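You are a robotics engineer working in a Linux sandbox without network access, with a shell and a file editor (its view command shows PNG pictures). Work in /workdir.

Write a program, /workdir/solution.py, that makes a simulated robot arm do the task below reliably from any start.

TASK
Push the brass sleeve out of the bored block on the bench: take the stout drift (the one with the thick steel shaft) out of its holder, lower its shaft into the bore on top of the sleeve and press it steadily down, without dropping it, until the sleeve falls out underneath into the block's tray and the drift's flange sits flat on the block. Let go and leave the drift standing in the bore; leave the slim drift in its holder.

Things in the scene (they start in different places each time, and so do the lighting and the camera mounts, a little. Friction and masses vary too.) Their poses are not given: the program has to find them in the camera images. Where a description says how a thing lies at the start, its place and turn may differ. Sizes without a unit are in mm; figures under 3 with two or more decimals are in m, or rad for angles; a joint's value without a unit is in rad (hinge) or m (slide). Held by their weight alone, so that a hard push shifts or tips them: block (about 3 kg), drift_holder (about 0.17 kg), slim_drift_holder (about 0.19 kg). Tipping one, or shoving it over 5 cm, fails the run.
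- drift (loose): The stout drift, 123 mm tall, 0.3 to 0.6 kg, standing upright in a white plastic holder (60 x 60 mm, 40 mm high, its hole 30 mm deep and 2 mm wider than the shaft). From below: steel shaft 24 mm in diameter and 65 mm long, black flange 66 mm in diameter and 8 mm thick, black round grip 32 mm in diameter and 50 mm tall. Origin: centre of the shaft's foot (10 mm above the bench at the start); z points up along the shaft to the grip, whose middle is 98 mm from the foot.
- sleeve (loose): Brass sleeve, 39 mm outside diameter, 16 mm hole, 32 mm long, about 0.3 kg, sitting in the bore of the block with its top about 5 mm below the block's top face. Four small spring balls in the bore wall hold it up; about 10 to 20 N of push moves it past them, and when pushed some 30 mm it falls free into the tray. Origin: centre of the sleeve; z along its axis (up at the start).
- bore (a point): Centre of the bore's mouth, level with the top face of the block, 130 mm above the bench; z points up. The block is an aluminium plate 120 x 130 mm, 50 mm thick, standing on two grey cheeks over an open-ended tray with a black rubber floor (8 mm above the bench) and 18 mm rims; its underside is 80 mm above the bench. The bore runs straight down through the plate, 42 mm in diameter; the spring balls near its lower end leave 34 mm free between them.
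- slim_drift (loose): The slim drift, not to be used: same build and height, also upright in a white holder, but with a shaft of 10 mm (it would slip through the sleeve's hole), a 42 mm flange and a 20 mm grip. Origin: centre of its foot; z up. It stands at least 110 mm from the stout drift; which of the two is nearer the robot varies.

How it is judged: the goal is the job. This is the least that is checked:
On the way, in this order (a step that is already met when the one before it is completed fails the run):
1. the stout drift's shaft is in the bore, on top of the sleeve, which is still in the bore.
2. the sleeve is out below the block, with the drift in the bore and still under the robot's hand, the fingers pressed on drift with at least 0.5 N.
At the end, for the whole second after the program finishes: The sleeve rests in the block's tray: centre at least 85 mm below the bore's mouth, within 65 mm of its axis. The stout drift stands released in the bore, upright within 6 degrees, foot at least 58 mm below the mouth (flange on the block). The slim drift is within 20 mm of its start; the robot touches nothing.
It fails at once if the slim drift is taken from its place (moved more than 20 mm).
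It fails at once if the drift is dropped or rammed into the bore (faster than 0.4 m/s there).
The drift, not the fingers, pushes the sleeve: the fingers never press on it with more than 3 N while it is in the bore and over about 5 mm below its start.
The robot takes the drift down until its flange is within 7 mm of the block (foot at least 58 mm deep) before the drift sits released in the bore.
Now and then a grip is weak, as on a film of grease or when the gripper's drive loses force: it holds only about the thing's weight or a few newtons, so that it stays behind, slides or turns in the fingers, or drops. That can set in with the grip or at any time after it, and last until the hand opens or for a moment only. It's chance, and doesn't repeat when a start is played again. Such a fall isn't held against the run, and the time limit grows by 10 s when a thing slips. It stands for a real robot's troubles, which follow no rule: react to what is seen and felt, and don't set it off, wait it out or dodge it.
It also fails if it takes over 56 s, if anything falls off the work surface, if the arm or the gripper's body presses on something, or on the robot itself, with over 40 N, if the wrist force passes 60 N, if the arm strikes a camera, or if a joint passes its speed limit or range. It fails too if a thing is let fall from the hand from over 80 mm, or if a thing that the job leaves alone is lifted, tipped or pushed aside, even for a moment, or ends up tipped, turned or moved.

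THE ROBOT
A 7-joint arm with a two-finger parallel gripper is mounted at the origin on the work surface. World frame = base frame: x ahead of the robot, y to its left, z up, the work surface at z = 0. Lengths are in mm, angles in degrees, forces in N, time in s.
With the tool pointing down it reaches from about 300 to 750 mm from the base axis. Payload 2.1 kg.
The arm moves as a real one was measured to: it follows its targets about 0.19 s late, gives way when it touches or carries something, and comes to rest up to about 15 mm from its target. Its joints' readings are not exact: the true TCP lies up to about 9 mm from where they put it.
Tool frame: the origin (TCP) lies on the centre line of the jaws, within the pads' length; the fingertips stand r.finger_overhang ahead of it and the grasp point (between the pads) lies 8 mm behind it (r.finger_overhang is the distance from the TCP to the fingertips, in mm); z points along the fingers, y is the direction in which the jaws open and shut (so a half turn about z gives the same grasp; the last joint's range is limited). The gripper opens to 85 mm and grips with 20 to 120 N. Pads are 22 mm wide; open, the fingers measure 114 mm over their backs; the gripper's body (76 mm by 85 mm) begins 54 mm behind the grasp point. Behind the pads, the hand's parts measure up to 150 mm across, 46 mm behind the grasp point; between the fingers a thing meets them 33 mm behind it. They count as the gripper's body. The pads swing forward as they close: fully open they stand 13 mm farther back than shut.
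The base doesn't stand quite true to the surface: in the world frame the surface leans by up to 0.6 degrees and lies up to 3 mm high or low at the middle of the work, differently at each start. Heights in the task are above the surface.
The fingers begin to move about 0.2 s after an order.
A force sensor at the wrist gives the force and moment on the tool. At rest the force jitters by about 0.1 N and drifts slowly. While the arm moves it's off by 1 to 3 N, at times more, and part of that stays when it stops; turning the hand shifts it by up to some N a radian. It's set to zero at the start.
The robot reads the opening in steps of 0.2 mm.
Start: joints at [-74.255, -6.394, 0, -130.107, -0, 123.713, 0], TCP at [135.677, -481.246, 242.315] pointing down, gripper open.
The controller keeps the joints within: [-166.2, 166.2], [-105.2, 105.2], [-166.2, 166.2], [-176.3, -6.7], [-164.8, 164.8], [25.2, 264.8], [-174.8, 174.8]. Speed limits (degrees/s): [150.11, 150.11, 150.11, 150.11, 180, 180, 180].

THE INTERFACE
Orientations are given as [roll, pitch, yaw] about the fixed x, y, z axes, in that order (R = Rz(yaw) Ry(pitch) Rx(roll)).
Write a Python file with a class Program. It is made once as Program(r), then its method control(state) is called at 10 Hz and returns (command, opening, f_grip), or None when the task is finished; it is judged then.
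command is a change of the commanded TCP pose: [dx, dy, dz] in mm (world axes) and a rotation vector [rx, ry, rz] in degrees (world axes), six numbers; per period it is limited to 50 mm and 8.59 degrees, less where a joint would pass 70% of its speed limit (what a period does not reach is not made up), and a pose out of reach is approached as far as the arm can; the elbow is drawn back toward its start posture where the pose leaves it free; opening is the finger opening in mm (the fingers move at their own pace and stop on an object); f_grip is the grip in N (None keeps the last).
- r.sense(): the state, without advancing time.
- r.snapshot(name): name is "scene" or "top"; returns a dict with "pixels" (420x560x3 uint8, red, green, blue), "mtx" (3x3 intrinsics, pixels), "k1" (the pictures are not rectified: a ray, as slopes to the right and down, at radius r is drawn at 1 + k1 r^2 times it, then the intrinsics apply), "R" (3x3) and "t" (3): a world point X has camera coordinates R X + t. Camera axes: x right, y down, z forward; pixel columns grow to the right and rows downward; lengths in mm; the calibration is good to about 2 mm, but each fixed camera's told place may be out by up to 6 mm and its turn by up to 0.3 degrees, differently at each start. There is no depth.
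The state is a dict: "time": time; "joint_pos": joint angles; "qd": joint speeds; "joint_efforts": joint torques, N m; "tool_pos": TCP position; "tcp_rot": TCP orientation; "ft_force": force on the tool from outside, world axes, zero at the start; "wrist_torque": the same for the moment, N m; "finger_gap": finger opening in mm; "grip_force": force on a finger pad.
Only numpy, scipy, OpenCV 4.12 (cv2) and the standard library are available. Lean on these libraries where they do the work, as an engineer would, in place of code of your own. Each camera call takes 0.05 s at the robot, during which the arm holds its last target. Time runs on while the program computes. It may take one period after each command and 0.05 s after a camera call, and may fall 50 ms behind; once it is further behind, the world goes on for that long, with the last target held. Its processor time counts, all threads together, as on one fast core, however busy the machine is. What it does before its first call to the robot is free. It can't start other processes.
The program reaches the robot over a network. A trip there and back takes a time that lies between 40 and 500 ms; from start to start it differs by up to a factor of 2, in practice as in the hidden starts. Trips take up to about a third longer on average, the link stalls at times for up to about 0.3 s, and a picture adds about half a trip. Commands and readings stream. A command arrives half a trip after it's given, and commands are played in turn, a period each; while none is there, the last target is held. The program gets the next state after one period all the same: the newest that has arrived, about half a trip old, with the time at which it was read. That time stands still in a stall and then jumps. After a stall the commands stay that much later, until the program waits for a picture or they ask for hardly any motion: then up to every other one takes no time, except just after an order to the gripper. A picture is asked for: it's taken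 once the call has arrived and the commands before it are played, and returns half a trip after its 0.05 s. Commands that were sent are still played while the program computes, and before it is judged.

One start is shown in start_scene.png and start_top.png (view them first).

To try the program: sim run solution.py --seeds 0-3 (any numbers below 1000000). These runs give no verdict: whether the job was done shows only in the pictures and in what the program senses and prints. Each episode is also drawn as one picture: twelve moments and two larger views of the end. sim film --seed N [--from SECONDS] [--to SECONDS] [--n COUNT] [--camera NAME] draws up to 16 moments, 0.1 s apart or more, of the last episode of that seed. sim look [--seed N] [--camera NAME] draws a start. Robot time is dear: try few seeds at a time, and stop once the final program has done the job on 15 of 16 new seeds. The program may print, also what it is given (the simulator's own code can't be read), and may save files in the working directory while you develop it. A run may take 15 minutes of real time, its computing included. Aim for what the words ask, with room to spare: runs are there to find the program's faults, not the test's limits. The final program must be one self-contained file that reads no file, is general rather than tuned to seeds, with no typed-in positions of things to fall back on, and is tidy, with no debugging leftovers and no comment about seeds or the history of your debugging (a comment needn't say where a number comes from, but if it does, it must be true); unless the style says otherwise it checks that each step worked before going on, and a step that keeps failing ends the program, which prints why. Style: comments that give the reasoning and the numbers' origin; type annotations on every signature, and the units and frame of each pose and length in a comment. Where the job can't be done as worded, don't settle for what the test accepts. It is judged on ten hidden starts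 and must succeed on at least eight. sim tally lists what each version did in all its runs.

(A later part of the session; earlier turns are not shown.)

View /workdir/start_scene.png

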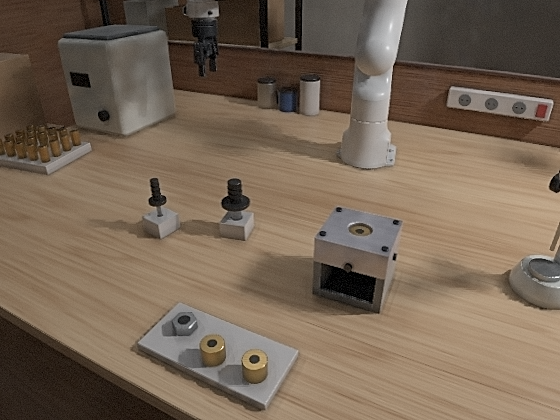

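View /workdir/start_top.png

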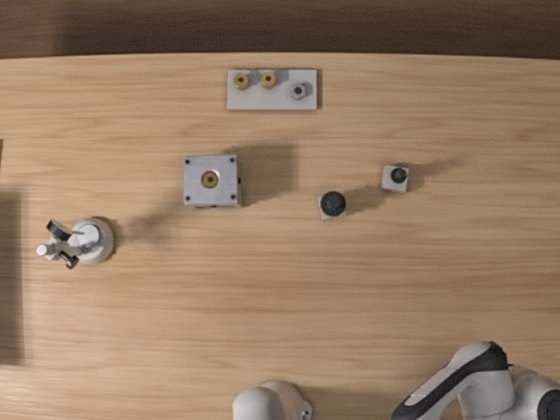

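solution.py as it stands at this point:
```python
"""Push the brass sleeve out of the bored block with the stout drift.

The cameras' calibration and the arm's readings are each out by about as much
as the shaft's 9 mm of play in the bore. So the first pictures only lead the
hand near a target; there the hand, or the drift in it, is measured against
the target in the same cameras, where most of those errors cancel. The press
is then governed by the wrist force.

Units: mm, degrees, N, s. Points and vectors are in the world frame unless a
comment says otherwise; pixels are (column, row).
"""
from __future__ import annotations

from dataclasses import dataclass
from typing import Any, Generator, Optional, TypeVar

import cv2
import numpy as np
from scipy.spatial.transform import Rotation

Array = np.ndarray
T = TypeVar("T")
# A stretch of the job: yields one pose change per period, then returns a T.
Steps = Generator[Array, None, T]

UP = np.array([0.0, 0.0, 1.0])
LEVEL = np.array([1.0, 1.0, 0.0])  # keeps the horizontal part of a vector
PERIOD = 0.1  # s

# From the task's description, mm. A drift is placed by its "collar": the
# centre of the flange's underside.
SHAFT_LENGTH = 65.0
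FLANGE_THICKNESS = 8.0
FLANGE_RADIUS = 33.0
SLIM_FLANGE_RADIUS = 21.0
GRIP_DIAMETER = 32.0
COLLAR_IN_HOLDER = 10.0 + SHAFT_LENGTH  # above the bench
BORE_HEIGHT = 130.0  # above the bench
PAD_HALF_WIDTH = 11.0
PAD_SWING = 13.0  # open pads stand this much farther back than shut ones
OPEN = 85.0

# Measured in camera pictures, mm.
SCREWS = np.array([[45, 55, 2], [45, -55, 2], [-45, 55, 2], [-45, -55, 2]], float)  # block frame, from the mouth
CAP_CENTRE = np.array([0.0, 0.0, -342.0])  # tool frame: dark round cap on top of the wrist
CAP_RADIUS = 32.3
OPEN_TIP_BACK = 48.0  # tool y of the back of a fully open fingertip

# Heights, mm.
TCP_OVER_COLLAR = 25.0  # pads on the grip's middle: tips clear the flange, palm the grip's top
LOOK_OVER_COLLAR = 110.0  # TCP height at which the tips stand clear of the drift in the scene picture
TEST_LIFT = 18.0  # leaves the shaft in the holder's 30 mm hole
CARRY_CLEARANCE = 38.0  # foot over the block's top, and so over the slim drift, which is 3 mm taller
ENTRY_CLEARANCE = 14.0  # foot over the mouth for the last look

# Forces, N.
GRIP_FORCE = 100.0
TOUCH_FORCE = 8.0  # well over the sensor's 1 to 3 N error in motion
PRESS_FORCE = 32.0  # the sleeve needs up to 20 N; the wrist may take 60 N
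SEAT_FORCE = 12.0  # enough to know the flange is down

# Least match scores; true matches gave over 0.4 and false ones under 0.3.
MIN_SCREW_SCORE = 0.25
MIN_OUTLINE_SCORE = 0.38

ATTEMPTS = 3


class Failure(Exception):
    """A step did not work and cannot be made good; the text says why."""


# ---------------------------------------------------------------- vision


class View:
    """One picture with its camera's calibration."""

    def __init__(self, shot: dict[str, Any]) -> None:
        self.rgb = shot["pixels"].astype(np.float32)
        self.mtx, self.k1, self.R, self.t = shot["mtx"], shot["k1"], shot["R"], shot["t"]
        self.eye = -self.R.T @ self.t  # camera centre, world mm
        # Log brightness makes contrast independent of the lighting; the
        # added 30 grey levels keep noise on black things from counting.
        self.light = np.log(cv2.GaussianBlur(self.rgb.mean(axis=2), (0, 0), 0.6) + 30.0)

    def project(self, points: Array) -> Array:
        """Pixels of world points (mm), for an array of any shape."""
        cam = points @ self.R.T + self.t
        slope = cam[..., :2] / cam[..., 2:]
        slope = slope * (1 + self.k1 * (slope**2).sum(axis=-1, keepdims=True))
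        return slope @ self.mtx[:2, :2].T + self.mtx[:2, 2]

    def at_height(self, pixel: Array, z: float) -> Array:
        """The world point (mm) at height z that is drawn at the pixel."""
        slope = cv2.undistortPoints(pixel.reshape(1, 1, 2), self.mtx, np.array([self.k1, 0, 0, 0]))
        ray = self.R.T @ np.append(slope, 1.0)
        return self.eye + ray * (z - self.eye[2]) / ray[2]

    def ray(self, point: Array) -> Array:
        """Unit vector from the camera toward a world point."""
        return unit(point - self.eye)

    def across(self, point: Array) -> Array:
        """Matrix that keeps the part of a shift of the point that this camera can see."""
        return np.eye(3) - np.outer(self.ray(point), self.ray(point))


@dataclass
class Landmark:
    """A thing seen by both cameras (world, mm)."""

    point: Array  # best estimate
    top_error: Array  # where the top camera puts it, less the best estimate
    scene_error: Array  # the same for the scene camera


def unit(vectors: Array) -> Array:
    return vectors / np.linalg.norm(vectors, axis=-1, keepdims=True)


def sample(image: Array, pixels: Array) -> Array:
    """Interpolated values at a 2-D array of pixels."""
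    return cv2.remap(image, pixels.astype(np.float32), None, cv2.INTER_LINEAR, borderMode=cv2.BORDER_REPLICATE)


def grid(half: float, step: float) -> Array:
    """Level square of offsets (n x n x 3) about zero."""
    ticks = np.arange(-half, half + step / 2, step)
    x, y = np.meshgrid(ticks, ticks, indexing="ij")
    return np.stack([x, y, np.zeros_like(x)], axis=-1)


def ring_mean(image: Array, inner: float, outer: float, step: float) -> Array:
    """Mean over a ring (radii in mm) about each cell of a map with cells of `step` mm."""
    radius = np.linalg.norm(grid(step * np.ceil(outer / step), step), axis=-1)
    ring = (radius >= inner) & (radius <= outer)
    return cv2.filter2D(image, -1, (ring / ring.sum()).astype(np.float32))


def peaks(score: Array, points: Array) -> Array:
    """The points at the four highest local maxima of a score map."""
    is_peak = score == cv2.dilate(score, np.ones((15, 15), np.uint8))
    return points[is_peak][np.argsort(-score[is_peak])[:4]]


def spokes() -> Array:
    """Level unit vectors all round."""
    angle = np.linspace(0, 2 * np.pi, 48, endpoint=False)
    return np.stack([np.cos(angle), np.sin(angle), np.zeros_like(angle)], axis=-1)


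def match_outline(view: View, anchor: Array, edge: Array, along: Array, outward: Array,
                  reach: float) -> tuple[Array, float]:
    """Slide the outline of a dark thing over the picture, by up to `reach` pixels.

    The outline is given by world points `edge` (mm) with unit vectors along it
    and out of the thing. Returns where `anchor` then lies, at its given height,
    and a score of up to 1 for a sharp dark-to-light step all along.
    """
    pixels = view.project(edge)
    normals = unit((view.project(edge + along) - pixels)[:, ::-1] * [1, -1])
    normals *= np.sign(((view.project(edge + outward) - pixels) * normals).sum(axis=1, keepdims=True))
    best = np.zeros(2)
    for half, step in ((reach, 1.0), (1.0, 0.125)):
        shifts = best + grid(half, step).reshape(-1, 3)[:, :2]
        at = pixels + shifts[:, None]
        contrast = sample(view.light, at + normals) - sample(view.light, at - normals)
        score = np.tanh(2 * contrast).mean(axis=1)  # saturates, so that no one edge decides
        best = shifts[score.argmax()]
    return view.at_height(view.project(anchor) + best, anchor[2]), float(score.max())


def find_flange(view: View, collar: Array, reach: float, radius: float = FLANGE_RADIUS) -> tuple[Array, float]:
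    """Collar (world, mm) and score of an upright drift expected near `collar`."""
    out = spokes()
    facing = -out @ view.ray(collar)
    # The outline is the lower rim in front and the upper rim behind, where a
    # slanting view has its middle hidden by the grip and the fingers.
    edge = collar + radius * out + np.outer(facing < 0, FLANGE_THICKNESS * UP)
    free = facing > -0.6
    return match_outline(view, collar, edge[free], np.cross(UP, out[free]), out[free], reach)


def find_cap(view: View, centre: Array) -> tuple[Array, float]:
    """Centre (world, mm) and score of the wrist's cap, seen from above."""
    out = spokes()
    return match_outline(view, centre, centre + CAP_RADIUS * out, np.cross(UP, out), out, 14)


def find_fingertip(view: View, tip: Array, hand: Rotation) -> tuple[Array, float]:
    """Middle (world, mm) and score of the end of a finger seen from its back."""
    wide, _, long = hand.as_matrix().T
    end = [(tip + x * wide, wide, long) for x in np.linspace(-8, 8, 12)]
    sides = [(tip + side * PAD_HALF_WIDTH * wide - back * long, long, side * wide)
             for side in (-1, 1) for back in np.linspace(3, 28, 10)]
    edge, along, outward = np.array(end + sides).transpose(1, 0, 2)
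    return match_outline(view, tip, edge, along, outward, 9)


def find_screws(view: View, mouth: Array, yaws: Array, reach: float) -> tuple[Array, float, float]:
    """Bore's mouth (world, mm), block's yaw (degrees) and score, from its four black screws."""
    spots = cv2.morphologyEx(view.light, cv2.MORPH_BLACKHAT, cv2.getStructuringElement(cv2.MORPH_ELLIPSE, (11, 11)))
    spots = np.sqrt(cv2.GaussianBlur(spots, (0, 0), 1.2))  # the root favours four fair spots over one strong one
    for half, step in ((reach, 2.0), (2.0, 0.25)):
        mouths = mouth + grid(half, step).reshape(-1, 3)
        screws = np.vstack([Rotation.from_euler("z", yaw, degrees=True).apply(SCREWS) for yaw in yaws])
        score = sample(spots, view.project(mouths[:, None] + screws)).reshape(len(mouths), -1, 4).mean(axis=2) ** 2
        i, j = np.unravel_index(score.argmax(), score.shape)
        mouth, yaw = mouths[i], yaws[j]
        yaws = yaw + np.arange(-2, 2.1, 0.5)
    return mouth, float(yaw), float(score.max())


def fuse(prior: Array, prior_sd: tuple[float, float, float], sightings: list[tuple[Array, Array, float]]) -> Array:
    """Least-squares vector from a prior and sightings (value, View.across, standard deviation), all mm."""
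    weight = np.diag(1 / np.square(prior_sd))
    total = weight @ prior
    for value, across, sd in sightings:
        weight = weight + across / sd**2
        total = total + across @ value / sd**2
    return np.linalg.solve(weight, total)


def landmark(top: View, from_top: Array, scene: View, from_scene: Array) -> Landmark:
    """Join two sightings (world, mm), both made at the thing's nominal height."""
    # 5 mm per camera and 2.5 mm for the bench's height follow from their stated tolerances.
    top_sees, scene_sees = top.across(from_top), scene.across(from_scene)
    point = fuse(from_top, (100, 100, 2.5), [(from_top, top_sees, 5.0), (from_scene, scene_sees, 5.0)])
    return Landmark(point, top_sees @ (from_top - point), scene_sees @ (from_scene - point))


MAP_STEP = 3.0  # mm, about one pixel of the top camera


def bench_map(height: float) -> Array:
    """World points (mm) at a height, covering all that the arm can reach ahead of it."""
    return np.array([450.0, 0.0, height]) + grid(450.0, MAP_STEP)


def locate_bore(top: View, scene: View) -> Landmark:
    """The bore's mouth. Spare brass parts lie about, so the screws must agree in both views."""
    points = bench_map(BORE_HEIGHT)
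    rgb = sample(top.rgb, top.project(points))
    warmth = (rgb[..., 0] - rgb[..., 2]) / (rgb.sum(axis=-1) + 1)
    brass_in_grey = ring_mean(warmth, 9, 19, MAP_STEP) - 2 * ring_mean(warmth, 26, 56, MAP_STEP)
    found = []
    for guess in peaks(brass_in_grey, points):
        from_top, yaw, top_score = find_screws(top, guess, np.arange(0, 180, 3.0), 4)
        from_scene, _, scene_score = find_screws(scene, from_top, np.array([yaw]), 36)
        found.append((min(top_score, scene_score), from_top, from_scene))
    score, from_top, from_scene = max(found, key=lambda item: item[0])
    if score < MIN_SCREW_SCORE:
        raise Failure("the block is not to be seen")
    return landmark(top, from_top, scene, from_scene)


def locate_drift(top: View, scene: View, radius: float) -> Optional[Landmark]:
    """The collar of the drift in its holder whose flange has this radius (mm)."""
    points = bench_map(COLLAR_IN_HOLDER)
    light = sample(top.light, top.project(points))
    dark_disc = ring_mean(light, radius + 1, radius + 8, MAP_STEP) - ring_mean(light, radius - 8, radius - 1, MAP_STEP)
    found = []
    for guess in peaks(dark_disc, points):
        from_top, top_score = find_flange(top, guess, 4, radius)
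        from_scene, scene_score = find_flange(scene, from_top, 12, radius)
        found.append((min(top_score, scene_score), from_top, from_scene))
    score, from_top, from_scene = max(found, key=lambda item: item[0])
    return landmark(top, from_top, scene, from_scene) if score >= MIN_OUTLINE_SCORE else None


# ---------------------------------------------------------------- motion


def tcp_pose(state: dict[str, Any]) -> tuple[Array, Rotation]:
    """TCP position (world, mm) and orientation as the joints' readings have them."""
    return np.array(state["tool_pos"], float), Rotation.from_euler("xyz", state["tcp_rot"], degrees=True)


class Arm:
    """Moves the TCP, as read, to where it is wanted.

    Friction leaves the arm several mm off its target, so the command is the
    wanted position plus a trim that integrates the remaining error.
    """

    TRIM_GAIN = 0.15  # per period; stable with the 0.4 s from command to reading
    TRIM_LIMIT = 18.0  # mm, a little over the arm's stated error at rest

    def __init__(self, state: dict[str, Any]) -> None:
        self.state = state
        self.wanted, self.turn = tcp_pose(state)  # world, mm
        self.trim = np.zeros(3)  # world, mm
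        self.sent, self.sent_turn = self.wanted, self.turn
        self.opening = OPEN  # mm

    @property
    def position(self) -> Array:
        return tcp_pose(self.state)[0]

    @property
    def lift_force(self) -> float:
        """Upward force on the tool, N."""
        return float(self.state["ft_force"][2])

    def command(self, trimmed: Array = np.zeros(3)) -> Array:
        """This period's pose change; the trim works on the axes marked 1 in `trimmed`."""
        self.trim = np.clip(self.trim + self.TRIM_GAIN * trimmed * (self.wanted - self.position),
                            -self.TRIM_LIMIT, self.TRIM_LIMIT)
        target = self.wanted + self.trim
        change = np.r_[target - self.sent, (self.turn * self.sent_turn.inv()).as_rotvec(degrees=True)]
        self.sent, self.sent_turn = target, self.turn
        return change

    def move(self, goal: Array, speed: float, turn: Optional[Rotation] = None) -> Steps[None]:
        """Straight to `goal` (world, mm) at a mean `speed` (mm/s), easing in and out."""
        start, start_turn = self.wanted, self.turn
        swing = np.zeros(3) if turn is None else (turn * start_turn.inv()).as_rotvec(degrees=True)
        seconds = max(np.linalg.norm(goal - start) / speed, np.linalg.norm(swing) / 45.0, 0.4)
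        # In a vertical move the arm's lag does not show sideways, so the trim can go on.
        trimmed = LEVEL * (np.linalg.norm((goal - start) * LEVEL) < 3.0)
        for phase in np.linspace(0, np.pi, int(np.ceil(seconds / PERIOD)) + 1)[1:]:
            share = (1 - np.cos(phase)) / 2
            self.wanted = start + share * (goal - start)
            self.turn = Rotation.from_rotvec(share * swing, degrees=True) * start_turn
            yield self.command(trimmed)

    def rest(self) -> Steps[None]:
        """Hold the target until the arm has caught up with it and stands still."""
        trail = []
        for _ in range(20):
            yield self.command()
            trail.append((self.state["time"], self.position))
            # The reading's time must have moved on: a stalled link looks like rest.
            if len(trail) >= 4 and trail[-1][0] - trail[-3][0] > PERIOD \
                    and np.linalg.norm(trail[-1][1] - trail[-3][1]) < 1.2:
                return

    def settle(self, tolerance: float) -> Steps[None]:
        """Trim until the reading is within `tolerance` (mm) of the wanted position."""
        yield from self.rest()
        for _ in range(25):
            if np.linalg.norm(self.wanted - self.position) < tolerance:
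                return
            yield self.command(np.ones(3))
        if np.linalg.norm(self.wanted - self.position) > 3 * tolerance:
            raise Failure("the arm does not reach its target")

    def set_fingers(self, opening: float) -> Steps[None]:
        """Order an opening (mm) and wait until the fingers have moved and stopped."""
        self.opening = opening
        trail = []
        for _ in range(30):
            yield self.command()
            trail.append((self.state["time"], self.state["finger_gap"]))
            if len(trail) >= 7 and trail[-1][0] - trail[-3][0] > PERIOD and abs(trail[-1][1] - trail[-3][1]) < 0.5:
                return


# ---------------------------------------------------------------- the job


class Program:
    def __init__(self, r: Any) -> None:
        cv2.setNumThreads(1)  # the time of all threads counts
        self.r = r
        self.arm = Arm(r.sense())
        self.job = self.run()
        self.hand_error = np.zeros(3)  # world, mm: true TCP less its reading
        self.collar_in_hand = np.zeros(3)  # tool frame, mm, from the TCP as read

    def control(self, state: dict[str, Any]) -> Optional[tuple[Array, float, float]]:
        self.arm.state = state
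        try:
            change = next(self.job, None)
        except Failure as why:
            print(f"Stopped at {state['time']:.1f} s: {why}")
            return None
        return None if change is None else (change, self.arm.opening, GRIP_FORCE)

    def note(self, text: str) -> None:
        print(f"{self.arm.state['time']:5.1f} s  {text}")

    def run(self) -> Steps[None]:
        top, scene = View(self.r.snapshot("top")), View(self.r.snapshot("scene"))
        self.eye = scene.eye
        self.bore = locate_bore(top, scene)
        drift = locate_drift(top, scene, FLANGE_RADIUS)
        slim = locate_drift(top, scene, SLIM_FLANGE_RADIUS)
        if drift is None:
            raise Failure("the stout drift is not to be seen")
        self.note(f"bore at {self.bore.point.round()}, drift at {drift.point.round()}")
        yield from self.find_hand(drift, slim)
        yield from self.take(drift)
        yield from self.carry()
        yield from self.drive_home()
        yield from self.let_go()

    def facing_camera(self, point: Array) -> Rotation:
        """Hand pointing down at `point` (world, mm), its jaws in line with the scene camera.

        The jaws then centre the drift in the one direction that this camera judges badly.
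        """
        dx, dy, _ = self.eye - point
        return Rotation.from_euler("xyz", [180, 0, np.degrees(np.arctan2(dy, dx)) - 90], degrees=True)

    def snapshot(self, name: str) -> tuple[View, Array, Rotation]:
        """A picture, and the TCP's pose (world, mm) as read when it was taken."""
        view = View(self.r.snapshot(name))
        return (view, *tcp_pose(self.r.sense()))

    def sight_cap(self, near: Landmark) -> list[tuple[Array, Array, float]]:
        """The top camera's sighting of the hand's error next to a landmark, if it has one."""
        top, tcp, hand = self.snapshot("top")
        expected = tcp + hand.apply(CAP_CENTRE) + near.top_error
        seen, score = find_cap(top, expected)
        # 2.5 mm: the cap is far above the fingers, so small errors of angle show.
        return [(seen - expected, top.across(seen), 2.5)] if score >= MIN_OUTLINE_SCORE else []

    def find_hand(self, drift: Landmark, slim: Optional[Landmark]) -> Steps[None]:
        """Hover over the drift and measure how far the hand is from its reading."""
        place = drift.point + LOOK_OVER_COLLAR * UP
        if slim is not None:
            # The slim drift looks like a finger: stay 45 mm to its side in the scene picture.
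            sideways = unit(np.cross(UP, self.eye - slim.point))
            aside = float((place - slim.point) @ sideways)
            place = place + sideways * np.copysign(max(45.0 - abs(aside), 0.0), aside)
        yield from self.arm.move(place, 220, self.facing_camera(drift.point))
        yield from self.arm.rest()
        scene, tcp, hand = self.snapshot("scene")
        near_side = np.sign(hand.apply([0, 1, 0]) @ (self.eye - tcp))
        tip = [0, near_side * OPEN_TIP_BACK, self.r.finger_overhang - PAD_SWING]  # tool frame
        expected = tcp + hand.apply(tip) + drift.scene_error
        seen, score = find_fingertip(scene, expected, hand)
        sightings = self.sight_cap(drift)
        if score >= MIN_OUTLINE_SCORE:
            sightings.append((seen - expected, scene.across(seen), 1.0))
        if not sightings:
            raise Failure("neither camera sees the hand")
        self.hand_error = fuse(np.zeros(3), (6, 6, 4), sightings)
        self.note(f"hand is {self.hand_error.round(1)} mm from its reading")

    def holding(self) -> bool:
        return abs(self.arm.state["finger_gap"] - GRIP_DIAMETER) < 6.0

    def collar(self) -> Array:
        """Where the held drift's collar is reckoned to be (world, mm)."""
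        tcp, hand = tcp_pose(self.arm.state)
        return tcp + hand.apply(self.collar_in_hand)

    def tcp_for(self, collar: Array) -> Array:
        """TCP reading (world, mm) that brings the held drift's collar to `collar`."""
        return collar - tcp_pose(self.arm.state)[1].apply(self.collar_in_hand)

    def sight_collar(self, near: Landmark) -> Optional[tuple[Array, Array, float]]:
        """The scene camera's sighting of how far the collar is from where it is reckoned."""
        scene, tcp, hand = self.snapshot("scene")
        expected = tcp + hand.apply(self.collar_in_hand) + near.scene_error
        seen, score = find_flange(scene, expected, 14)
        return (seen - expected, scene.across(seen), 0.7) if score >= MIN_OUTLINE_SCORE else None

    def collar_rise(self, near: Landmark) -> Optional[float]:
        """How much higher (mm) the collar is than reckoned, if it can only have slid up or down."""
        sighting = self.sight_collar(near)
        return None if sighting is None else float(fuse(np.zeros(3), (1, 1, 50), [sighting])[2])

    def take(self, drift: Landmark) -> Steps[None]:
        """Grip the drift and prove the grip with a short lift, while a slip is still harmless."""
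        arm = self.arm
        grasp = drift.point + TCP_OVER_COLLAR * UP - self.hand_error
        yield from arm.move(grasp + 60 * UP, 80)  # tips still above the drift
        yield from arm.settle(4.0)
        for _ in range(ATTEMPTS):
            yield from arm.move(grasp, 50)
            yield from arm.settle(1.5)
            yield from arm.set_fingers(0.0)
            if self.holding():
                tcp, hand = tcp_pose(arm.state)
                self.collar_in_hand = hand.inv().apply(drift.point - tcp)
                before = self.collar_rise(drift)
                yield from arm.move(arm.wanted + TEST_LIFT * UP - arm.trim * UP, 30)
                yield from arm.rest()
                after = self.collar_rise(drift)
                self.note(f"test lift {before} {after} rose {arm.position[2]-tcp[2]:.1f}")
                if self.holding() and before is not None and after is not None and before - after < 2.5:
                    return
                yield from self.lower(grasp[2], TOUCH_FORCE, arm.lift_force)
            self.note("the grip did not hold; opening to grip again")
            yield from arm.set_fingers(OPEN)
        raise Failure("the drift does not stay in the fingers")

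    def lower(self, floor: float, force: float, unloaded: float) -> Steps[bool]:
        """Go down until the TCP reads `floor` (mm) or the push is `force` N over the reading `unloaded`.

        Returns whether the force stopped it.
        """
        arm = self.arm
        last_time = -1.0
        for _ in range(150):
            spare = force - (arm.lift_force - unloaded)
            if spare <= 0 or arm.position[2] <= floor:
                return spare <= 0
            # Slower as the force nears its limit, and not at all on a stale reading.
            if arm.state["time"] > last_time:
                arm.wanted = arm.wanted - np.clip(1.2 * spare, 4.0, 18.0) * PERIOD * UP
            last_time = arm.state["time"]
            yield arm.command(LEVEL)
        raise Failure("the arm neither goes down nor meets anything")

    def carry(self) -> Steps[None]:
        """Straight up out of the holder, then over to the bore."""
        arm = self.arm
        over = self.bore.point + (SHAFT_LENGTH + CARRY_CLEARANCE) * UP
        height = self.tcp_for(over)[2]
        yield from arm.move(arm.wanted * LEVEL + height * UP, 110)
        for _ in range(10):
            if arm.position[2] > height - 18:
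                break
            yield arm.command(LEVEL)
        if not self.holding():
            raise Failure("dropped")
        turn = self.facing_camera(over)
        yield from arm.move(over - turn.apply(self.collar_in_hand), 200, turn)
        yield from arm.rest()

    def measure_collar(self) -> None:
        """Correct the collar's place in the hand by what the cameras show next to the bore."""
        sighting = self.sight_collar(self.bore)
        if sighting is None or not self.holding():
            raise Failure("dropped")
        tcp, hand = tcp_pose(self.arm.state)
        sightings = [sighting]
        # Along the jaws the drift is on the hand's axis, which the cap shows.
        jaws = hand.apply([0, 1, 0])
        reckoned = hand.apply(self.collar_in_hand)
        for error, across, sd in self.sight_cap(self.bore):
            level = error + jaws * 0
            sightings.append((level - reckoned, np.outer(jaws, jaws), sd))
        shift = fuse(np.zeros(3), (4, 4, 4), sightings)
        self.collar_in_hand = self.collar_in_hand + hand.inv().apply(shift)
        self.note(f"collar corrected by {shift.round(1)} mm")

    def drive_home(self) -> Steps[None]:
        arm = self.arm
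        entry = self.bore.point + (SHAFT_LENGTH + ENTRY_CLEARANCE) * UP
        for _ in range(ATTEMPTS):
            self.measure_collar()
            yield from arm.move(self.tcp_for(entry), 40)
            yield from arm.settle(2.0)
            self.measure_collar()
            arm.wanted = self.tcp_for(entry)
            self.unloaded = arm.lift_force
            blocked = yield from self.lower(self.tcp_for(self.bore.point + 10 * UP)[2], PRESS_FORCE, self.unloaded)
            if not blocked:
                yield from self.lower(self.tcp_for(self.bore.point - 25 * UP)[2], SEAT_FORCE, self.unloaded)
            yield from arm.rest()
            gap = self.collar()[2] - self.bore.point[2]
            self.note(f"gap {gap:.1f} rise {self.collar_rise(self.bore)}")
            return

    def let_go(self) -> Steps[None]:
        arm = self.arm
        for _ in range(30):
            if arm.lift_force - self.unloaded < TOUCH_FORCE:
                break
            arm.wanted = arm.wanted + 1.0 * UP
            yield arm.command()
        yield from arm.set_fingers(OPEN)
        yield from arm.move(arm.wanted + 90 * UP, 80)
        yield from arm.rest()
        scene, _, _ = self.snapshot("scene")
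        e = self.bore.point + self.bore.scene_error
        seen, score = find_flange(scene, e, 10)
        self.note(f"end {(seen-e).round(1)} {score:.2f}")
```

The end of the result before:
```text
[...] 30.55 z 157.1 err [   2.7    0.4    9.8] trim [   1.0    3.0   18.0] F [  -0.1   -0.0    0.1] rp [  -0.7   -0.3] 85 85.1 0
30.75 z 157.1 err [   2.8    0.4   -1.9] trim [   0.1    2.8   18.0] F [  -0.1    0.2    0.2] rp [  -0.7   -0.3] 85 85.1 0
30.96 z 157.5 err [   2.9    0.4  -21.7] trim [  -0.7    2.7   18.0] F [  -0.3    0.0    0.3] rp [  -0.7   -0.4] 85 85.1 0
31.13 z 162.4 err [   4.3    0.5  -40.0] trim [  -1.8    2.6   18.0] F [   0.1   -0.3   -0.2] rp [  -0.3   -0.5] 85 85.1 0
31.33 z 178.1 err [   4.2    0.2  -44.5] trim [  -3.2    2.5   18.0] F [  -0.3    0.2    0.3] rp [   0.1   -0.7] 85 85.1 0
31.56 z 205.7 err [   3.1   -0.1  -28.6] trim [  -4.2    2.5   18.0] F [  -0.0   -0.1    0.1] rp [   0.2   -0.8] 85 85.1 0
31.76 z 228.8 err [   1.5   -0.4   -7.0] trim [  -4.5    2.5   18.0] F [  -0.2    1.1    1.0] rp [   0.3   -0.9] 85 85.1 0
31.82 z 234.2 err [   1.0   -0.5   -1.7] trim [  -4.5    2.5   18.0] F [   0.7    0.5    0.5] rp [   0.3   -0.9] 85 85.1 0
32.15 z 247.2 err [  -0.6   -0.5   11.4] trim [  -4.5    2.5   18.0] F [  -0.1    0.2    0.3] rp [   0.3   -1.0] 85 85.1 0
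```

```bash
cd /workdir; cat > edit.py <<'E'
s=open('solution.py').read()
head=s[:s.index("class Arm:")]
head=head.replace('''TEST_LIFT = 18.0  # leaves the shaft in the holder's 30 mm hole
''','''TEST_LIFT = 5.0  # the arm coasts some 10 mm more, which leaves the shaft in the holder's 30 mm hole
''').replace('''CARRY_CLEARANCE = 38.0''','CARRY_CLEARANCE = 40.0').replace('''ENTRY_CLEARANCE = 14.0  # foot over the mouth for the last look
''','''ENTRY_CLEARANCE = 12.0  # foot over the mouth, where it has to be lined up before it goes on
SEATED = 3.0  # a flange seen this near the block is taken to be on it
''').replace("SEAT_FORCE = 12.0","SEAT_FORCE = 10.0")
body='''class Arm:
    """Moves the TCP, as read, to where it is wanted.

    Friction and load leave the arm several mm off its target (it yields about
    1.5 mm per N), so the command is the wanted position plus a trim that
    integrates the remaining error.
    """

    TRIM_GAIN = 0.13  # per period; stable with the measured 0.4 s from command to reading
    TRIM_LIMIT = 30.0  # mm: the stated 15 mm of error at rest, plus the sag under load

    def __init__(self, state: dict[str, Any]) -> None:
        self.state = state
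        self.wanted, self.turn = tcp_pose(state)  # world, mm
        self.trim = np.zeros(3)  # world, mm
        self.sent, self.sent_turn = self.wanted, self.turn
        self.tip = np.zeros(3)  # tool frame, mm: the point whose place matters
        self.opening = OPEN  # mm

    @property
    def position(self) -> Array:
        """The TCP (world, mm), plus the amount by which the hand's tilt displaces the tip."""
        tcp, hand = tcp_pose(self.state)
        return tcp + hand.apply(self.tip) - self.turn.apply(self.tip)

    @property
    def off_line(self) -> float:
        """Horizontal distance from the wanted position, mm."""
        return float(np.linalg.norm((self.wanted - self.position) * LEVEL))

    @property
    def up_force(self) -> float:
        """Upward force on the tool, N."""
        return float(self.state["ft_force"][2])

    def command(self, trimmed: Array | float = 0.0) -> Array:
        """This period's pose change; the trim works on the axes that are 1 in `trimmed`."""
        self.trim = np.clip(self.trim + self.TRIM_GAIN * trimmed * (self.wanted - self.position),
                            -self.TRIM_LIMIT, self.TRIM_LIMIT)
        target = self.wanted + self.trim
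        change = np.r_[target - self.sent, (self.turn * self.sent_turn.inv()).as_rotvec(degrees=True)]
        self.sent, self.sent_turn = target, self.turn
        return change

    def move(self, goal: Array, speed: float, turn: Optional[Rotation] = None) -> Steps[None]:
        """Straight to `goal` (world, mm) at a mean `speed` (mm/s), easing in and out."""
        start, start_turn = self.wanted, self.turn
        swing = np.zeros(3) if turn is None else (turn * start_turn.inv()).as_rotvec(degrees=True)
        seconds = max(np.linalg.norm(goal - start) / speed, np.linalg.norm(swing) / 45.0, 0.4)
        # In a vertical move the arm's lag does not show sideways, so the trim can go on.
        trimmed = LEVEL * (np.linalg.norm((goal - start) * LEVEL) < 3.0)
        for phase in np.linspace(0, np.pi, int(np.ceil(seconds / PERIOD)) + 1)[1:]:
            share = (1 - np.cos(phase)) / 2
            self.wanted = start + share * (goal - start)
            self.turn = Rotation.from_rotvec(share * swing, degrees=True) * start_turn
            yield self.command(trimmed)

    def wait_until_steady(self, key: str, least: int) -> Steps[None]:
        """Hold the target for at least `least` periods, and until a reading (mm) stops changing."""
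        trail = []
        for _ in range(30):
            yield self.command()
            trail.append((self.state["time"], self.state[key]))
            # The reading's time must have moved on: a stalled link looks like rest.
            if (len(trail) >= least and trail[-1][0] - trail[-3][0] > 1.5 * PERIOD
                    and np.linalg.norm(trail[-1][1] - trail[-3][1]) < 1.2):
                return

    def rest(self) -> Steps[None]:
        """Let the arm catch up with its target and come to rest."""
        yield from self.wait_until_steady("tool_pos", 4)

    def set_fingers(self, opening: float) -> Steps[None]:
        """Order an opening (mm) and wait until the fingers have moved and stopped."""
        self.opening = opening
        yield from self.wait_until_steady("finger_gap", 8)

    def settle(self, tolerance: float, axes: Array | float = 1.0) -> Steps[None]:
        """Trim until the reading is within `tolerance` (mm) of the wanted position on the given axes."""
        for _ in range(25):
            if np.linalg.norm((self.wanted - self.position) * axes) < tolerance:
                return
            yield self.command(axes)
        if np.linalg.norm((self.wanted - self.position) * axes) > 2.5 * tolerance:
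            raise Failure("the arm does not reach its target")

    def lift(self, rise: float) -> Steps[None]:
        """Pull up until the arm has risen by `rise` (mm), and keep the sag so found in the trim."""
        goal = self.position[2] + rise
        for _ in range(25):
            if self.position[2] >= goal:
                break
            self.wanted = self.wanted + 22.0 * PERIOD * UP
            yield self.command(LEVEL)
        else:
            raise Failure("the arm cannot lift the drift")
        yield from self.rest()
        sag = (self.wanted - self.position) * UP
        self.wanted, self.trim = self.wanted - sag, self.trim + sag

    def lower(self, floor: float, force_limit: float, speed: float = 20.0) -> Steps[bool]:
        """Go down at up to `speed` (mm/s) to the height `floor` (mm) or until up_force reads `force_limit` (N).

        Returns whether it was the force that stopped it.
        """
        last_time = -1.0
        for _ in range(150):
            spare = force_limit - self.up_force
            if spare <= 0 or self.position[2] <= floor:
                return spare <= 0
            # Slower as the force nears its limit, and not at all on a stale reading.
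            if self.state["time"] > last_time:
                self.wanted = self.wanted - np.clip(2.5 * spare, 8.0, speed) * PERIOD * UP
            last_time = self.state["time"]
            yield self.command(LEVEL)
        raise Failure("the arm neither goes down nor meets anything")

    def relax(self) -> Steps[None]:
        """Bring the target back to the arm's own height, so that it stops pushing."""
        self.wanted, self.trim = self.wanted + self.trim * UP, self.trim * LEVEL
        yield from self.move(self.wanted * LEVEL + self.position * UP, 50)


# ---------------------------------------------------------------- the job


class Program:
    def __init__(self, r: Any) -> None:
        cv2.setNumThreads(1)  # the time of all threads counts
        self.r = r
        self.arm = Arm(r.sense())
        top, scene = View(r.snapshot("top")), View(r.snapshot("scene"))
        self.eye = scene.eye  # world, mm
        self.collar_in_hand = np.zeros(3)  # tool frame, mm, from the TCP as read
        self.job = self.run(top, scene)

    def control(self, state: dict[str, Any]) -> Optional[tuple[Array, float, float]]:
        self.arm.state = state
        try:
            change = next(self.job, None)
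        except Failure as why:
            self.note(f"stopped: {why}")
            return None
        return None if change is None else (change, self.arm.opening, GRIP_FORCE)

    def note(self, text: str) -> None:
        print(f"{self.arm.state['time']:5.1f} s  {text}")

    def run(self, top: View, scene: View) -> Steps[None]:
        bore = locate_bore(top, scene)
        drift = locate_drift(top, scene, FLANGE_RADIUS)
        slim = locate_drift(top, scene, SLIM_FLANGE_RADIUS)
        if drift is None:
            raise Failure("the stout drift is not to be seen")
        self.note(f"bore at {bore.point.round()}, drift at {drift.point.round()}")
        hand_error = yield from self.find_hand(drift, slim)
        yield from self.take(drift, hand_error)
        yield from self.carry(bore)
        yield from self.drive_home(bore)
        yield from self.let_go(bore)

    # Measurements next to a landmark.

    def snapshot(self, name: str) -> tuple[View, Array, Rotation]:
        """A picture, and the TCP's pose (world, mm) as read when it was taken."""
        view = View(self.r.snapshot(name))
        return (view, *tcp_pose(self.r.sense()))

    def sight_cap(self, near: Landmark) -> Optional[Sighting]:
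        """How far the hand is from its reading, by the top camera."""
        top, tcp, hand = self.snapshot("top")
        expected = tcp + hand.apply(CAP_CENTRE) + near.top_error
        seen, score = find_cap(top, expected)
        # 2.5 mm: the cap is far above the fingers, so small errors of angle show.
        return Sighting(seen - expected, top.across(seen), 2.5) if score >= MIN_OUTLINE_SCORE else None

    def sight_fingertip(self, near: Landmark) -> Optional[Sighting]:
        """How far the open hand is from its reading, by the scene camera."""
        scene, tcp, hand = self.snapshot("scene")
        near_side = np.sign(hand.apply([0, 1, 0]) @ (self.eye - tcp))
        tip = [0, near_side * OPEN_TIP_BACK, self.r.finger_overhang - PAD_SWING]  # tool frame, mm
        expected = tcp + hand.apply(tip) + near.scene_error
        seen, score = find_fingertip(scene, expected, hand)
        return Sighting(seen - expected, scene.across(seen), 1.0) if score >= MIN_OUTLINE_SCORE else None

    def sight_collar(self, near: Landmark) -> Optional[Sighting]:
        """How far the held drift is from where it is reckoned to be, by the scene camera."""
        scene, tcp, hand = self.snapshot("scene")
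        expected = tcp + hand.apply(self.collar_in_hand) + near.scene_error
        seen, score = find_flange(scene, expected, 14)
        return Sighting(seen - expected, scene.across(seen), 0.7) if score >= MIN_OUTLINE_SCORE else None

    def collar_rise(self, near: Landmark) -> Optional[float]:
        """How much higher (mm) the drift is than reckoned, given that it can only slide up or down."""
        sighting = self.sight_collar(near)
        return None if sighting is None else float(fuse(np.zeros(3), (1, 1, 50), [sighting])[2])

    # The drift in the hand.

    def holding(self) -> bool:
        return abs(self.arm.state["finger_gap"] - GRIP_DIAMETER) < 6.0

    def collar_height(self) -> float:
        """The reckoned height (world, mm) of the held drift's collar."""
        tcp, hand = tcp_pose(self.arm.state)
        return float((tcp + hand.apply(self.collar_in_hand))[2])

    def shift_collar(self, shift: Array) -> None:
        """Correct the drift's reckoned place in the hand by `shift` (world, mm)."""
        self.collar_in_hand = self.collar_in_hand + self.arm.turn.inv().apply(shift)

    def tcp_for(self, collar: Array) -> Array:
        """The TCP reading (world, mm) that brings the held drift's collar to `collar`."""
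        return collar - self.arm.turn.apply(self.collar_in_hand)

    def facing_camera(self, point: Array) -> Rotation:
        """Hand pointing down at `point` (world, mm), its jaws in line with the scene camera.

        The jaws then centre the drift in the one direction that this camera judges badly.
        """
        dx, dy, _ = self.eye - point
        return Rotation.from_euler("xyz", [180, 0, np.degrees(np.arctan2(dy, dx)) - 90], degrees=True)

    # The steps.

    def find_hand(self, drift: Landmark, slim: Optional[Landmark]) -> Steps[Array]:
        """Hover over the drift; returns how far (world, mm) the hand is from its reading."""
        place = drift.point + LOOK_OVER_COLLAR * UP
        if slim is not None:
            # The slim drift looks like a finger: stay 45 mm to its side in the scene picture.
            sideways = unit(np.cross(UP, self.eye - slim.point))
            aside = float((place - slim.point) @ sideways)
            place = place + sideways * np.copysign(max(45.0 - abs(aside), 0.0), aside)
        yield from self.arm.move(place, 220, self.facing_camera(drift.point))
        yield from self.arm.rest()
        for _ in range(ATTEMPTS):
            sightings = [s for s in (self.sight_fingertip(drift), self.sight_cap(drift)) if s is not None]
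            if sightings:
                error = fuse(np.zeros(3), (6, 6, 4), sightings)
                self.note(f"hand is {error.round(1)} mm from its reading, by {len(sightings)} cameras")
                return error
        raise Failure("neither camera sees the hand")

    def take(self, drift: Landmark, hand_error: Array) -> Steps[None]:
        """Grip the drift and prove the grip with a short lift, while a slip is still harmless."""
        arm = self.arm
        grasp = drift.point + TCP_OVER_COLLAR * UP - hand_error
        yield from arm.move(grasp + 60 * UP, 80)  # the tips are still above the drift
        yield from arm.rest()
        yield from arm.settle(6.0, LEVEL)
        for _ in range(ATTEMPTS):
            yield from arm.move(grasp, 45)
            yield from arm.rest()
            yield from arm.settle(1.8)
            empty = arm.up_force
            yield from arm.set_fingers(0.0)
            if self.holding():
                tcp, hand = tcp_pose(arm.state)
                self.collar_in_hand = hand.inv().apply(drift.point - tcp)
                before = self.collar_rise(drift)
                yield from arm.lift(TEST_LIFT)
                after = self.collar_rise(drift)
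                self.note(f"test lift {before} {after} rose {arm.position[2]-tcp[2]:.1f} weight {empty-arm.up_force:.1f}")
                if self.holding() and before is not None and after is not None and before - after < 2.5:
                    return
                yield from arm.lower(grasp[2] + 5.0, empty + TOUCH_FORCE)
                yield from arm.relax()
            self.note("the grip did not hold; opening to grip again")
            yield from arm.set_fingers(OPEN)
        raise Failure("the drift does not stay in the fingers")

    def carry(self, bore: Landmark) -> Steps[None]:
        """Straight up out of the holder, then over to the bore."""
        arm = self.arm
        over = bore.point + (SHAFT_LENGTH + CARRY_CLEARANCE) * UP
        height = self.tcp_for(over)[2]
        yield from arm.move(arm.wanted * LEVEL + height * UP, 110)
        for _ in range(10):
            if arm.position[2] > height - 25:
                break
            yield arm.command(LEVEL)
        if not self.holding():
            raise Failure("dropped")
        turn = self.facing_camera(over)
        yield from arm.move(over - turn.apply(self.collar_in_hand), 200, turn)
        yield from arm.rest()

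    def aim(self, bore: Landmark) -> Steps[None]:
        """Measure the held drift against the bore and bring its foot down to just over the mouth."""
        arm = self.arm
        collar, cap = self.sight_collar(bore), self.sight_cap(bore)
        if collar is None or not self.holding():
            raise Failure("dropped")
        sightings = [collar]
        if cap is not None:
            # Along the jaws the drift is on the hand's axis, which the cap shows.
            jaws = arm.turn.apply([0, 1, 0])
            sightings.append(Sighting(cap.value - arm.turn.apply(self.collar_in_hand), np.outer(jaws, jaws), cap.sd))
        shift = fuse(np.zeros(3), (4, 4, 4), sightings)
        self.shift_collar(shift)
        self.note(f"drift is {shift.round(1)} mm from where it was reckoned")
        arm.tip = self.collar_in_hand + [0, 0, SHAFT_LENGTH]
        entry = self.tcp_for(bore.point + (SHAFT_LENGTH + ENTRY_CLEARANCE) * UP)
        arm.wanted = entry * LEVEL + arm.wanted * UP
        # Only downward from here on: a reversal of the joints' friction throws the foot 7 mm sideways.
        yield from arm.lower(entry[2], arm.up_force + TOUCH_FORCE, 14)
        yield from arm.settle(2.5, LEVEL)

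    def drive_home(self, bore: Landmark) -> Steps[None]:
        """Press until the flange is seen on the block, which leaves the sleeve no room in the bore."""
        arm = self.arm
        hanging = arm.up_force
        yield from self.aim(bore)
        for _ in range(ATTEMPTS):
            # The sleeve is gone well before the last 10 mm, so those need little force.
            blocked = yield from arm.lower(self.tcp_for(bore.point + 10 * UP)[2], hanging + PRESS_FORCE)
            if not blocked:
                yield from arm.lower(self.tcp_for(bore.point - 25 * UP)[2], hanging + SEAT_FORCE)
            yield from arm.rest()
            rise = self.collar_rise(bore)
            if rise is None:
                raise Failure("the drift is not to be seen at the bore")
            self.shift_collar(rise * UP)
            gap = self.collar_height() - bore.point[2]
            self.note(f"flange is {gap:.1f} mm over the block at a push of {arm.up_force - hanging:.0f} N; rise {rise:.1f}")
            if gap < SEATED:
                return
            if gap > SHAFT_LENGTH - 10:
                # Stopped at the mouth, so it may be standing on the rim.
                yield from arm.relax()
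                yield from arm.lift(CARRY_CLEARANCE - 10)
                yield from self.aim(bore)
        raise Failure("the drift does not go down")

    def let_go(self, bore: Landmark) -> Steps[None]:
        """Release the drift, rise clear of it and check that it stayed."""
        arm = self.arm
        yield from arm.relax()
        yield from arm.set_fingers(OPEN)
        if arm.state["finger_gap"] < 70:
            raise Failure("the fingers do not open")
        yield from arm.move(arm.wanted + 90 * UP, 80)
        yield from arm.rest()
        scene, _, _ = self.snapshot("scene")
        expected = bore.point + bore.scene_error
        seen, score = find_flange(scene, expected, 10)
        if score < MIN_OUTLINE_SCORE or np.linalg.norm(seen - expected) > 11:  # the shaft has 9 mm of play
            raise Failure("the drift is not standing in the bore")
        self.note(f"done: the drift stands on the block, {(seen - expected).round(1)} mm off the bore's axis {score:.2f}")
'''
head=head.replace('''def unit(vectors''','''@dataclass
class Sighting:
    """A partial measurement of a vector (world, mm)."""

    value: Array
    seen_part: Array  # 3 x 3 projection onto the directions that were measured
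    sd: float  # standard deviation in those directions


def unit(vectors''',1)
head=head.replace("sightings: list[tuple[Array, Array, float]]) -> Array:","sightings: list[Sighting]) -> Array:").replace("from a prior and sightings (value, View.across, standard deviation), all mm.","(world, mm) from a prior, its standard deviations by axis, and sightings.")
head=head.replace('''    for value, across, sd in sightings:
        weight = weight + across / sd**2
        total = total + across @ value / sd**2
''','''    for sighting in sightings:
        weight = weight + sighting.seen_part / sighting.sd**2
        total = total + sighting.seen_part @ sighting.value / sighting.sd**2
''').replace("[(from_top, top_sees, 5.0), (from_scene, scene_sees, 5.0)]","[Sighting(from_top, top_sees, 5), Sighting(from_scene, scene_sees, 5)]")
open('solution.py','w').write(head+body)
E
python3 edit.py; cat solution.py tail.py > dev.py; sim run dev.py --seeds 2-7 | grep -v drawn
```

```text
seed 2: ran (29.18 s, 0.18 s of it while the program computed)
  peaks (forces smoothed over 0.04 s; joint_speed as a share of its limit): {'wrist_N': 7.8, 'joint_speed': 0.29}
  printed:
    data/r017.pkl
      0.5 s  bore at [456. 166. 130.], drift at [ 530. -164.   75.]
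      3.8 s  hand is [2.9 7.9 1.9] mm from its reading, by 2 cameras
     11.1 s  test lift -1.6401290091742926 -1.938178771115409 rose 16.5 weight 5.0
     15.3 s  drift is [-1.6 -0.1 -1.1] mm from where it was reckoned
     24.0 s  flange is 1.9 mm over the block at a push of 12 N; rise 0.5
     27.6 s  done: the drift stands on the block, [3.7 1.9 0. ] mm off the bore's axis 0.54
seed 3: ran (28.83 s, 0.24 s of it while the program computed)
  peaks (forces smoothed over 0.04 s; joint_speed as a share of its limit): {'wrist_N': 7.47, 'joint_speed': 0.28}
  printed:
    data/r018.pkl
      0.4 s  bore at [535.  20. 129.], drift at [ 647. -243.   75.]
      4.2 s  hand is [-1.3  2.9  4. ] mm from its reading, by 2 cameras
     11.0 s  test lift -2.095848765920658 -2.416993299485954 rose 14.8 weight 5.0
     14.7 s  drift is [-0.7  2.2  0.6] mm from where it was reckoned
     23.8 s  flange is 1.8 mm over the block at a push of 12 N; rise 0.6
     27.2 s  done: the drift stands on the block, [ 4.2 -1.7  0. ] mm off the bore's axis 0.59
seed 4: ran (31.17 s, 0.14 s of it while the program computed)
  peaks (forces smoothed over 0.04 s; joint_speed as a share of its limit): {'wrist_N': 7.18, 'joint_speed': 0.29}
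  printed:
    data/r019.pkl
      0.4 s  bore at [471. 127. 131.], drift at [ 530. -164.   76.]
      3.7 s  hand is [-5.7  3.7  0.4] mm from its reading, by 2 cameras
     13.4 s  test lift -0.33046478577813926 -0.3559977287536466 rose 14.3 weight 5.4
     17.4 s  drift is [-1.8 -0.8  2. ] mm from where it was reckoned
     26.2 s  flange is 1.3 mm over the block at a push of 12 N; rise -0.6
     29.6 s  done: the drift stands on the block, [ 4.9 -0.2  0. ] mm off the bore's axis 0.58
seed 5: ran (29.04 s, 0.19 s of it while the program computed)
  peaks (forces smoothed over 0.04 s; joint_speed as a share of its limit): {'wrist_N': 7.36, 'joint_speed': 0.27}
  printed:
    data/r016.pkl
      0.5 s  bore at [649. 140. 130.], drift at [ 601. -207.   75.]
      4.0 s  hand is [-2.5  3.6  4.1] mm from its reading, by 2 cameras
     11.1 s  test lift -2.176614526111448 -1.875457461313432 rose 17.3 weight 5.5
     15.4 s  drift is [-1.4  2.3 -0.2] mm from where it was reckoned
     24.0 s  flange is 2.7 mm over the block at a push of 12 N; rise -0.1
     27.4 s  done: the drift stands on the block, [3.6 0.8 0. ] mm off the bore's axis 0.78
seed 6: ran (32.37 s, 0.2 s of it while the program computed)
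  peaks (forces smoothed over 0.04 s; joint_speed as a share of its limit): {'wrist_N': 8.0, 'joint_speed': 0.28}
  printed:
    data/r020.pkl
      0.4 s  bore at [512. 130. 130.], drift at [654. -81.  75.]
      4.6 s  hand is [-3.2  3.7  1.8] mm from its reading, by 2 cameras
     14.2 s  test lift -1.4787787034555295 -1.4534214467864286 rose 13.6 weight 5.6
     18.3 s  drift is [-1.9 -0.   0.7] mm from where it was reckoned
     27.4 s  flange is 1.9 mm over the block at a push of 13 N; rise -0.4
     30.7 s  done: the drift stands on the block, [5.2 0.3 0. ] mm off the bore's axis 0.62
seed 7: ran (30.88 s, 0.3 s of it while the program computed)
  peaks (forces smoothed over 0.04 s; joint_speed as a share of its limit): {'wrist_N': 6.8, 'joint_speed': 0.27}
  printed:
    data/r021.pkl
      0.4 s  bore at [620. 112. 131.], drift at [ 538. -255.   75.]
      3.8 s  hand is [-3.7  3.2  2.9] mm from its reading, by 2 cameras
     13.3 s  test lift -2.182340157563193 -2.1817521272239646 rose 18.3 weight 5.5
     17.6 s  drift is [-3.7  1.8 -1.7] mm from where it was reckoned
     26.0 s  flange is 1.1 mm over the block at a push of 12 N; rise -0.8
     29.3 s  done: the drift stands on the block, [ 4.8  1.5 -0. ] mm off the bore's axis 0.65
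6 run
```

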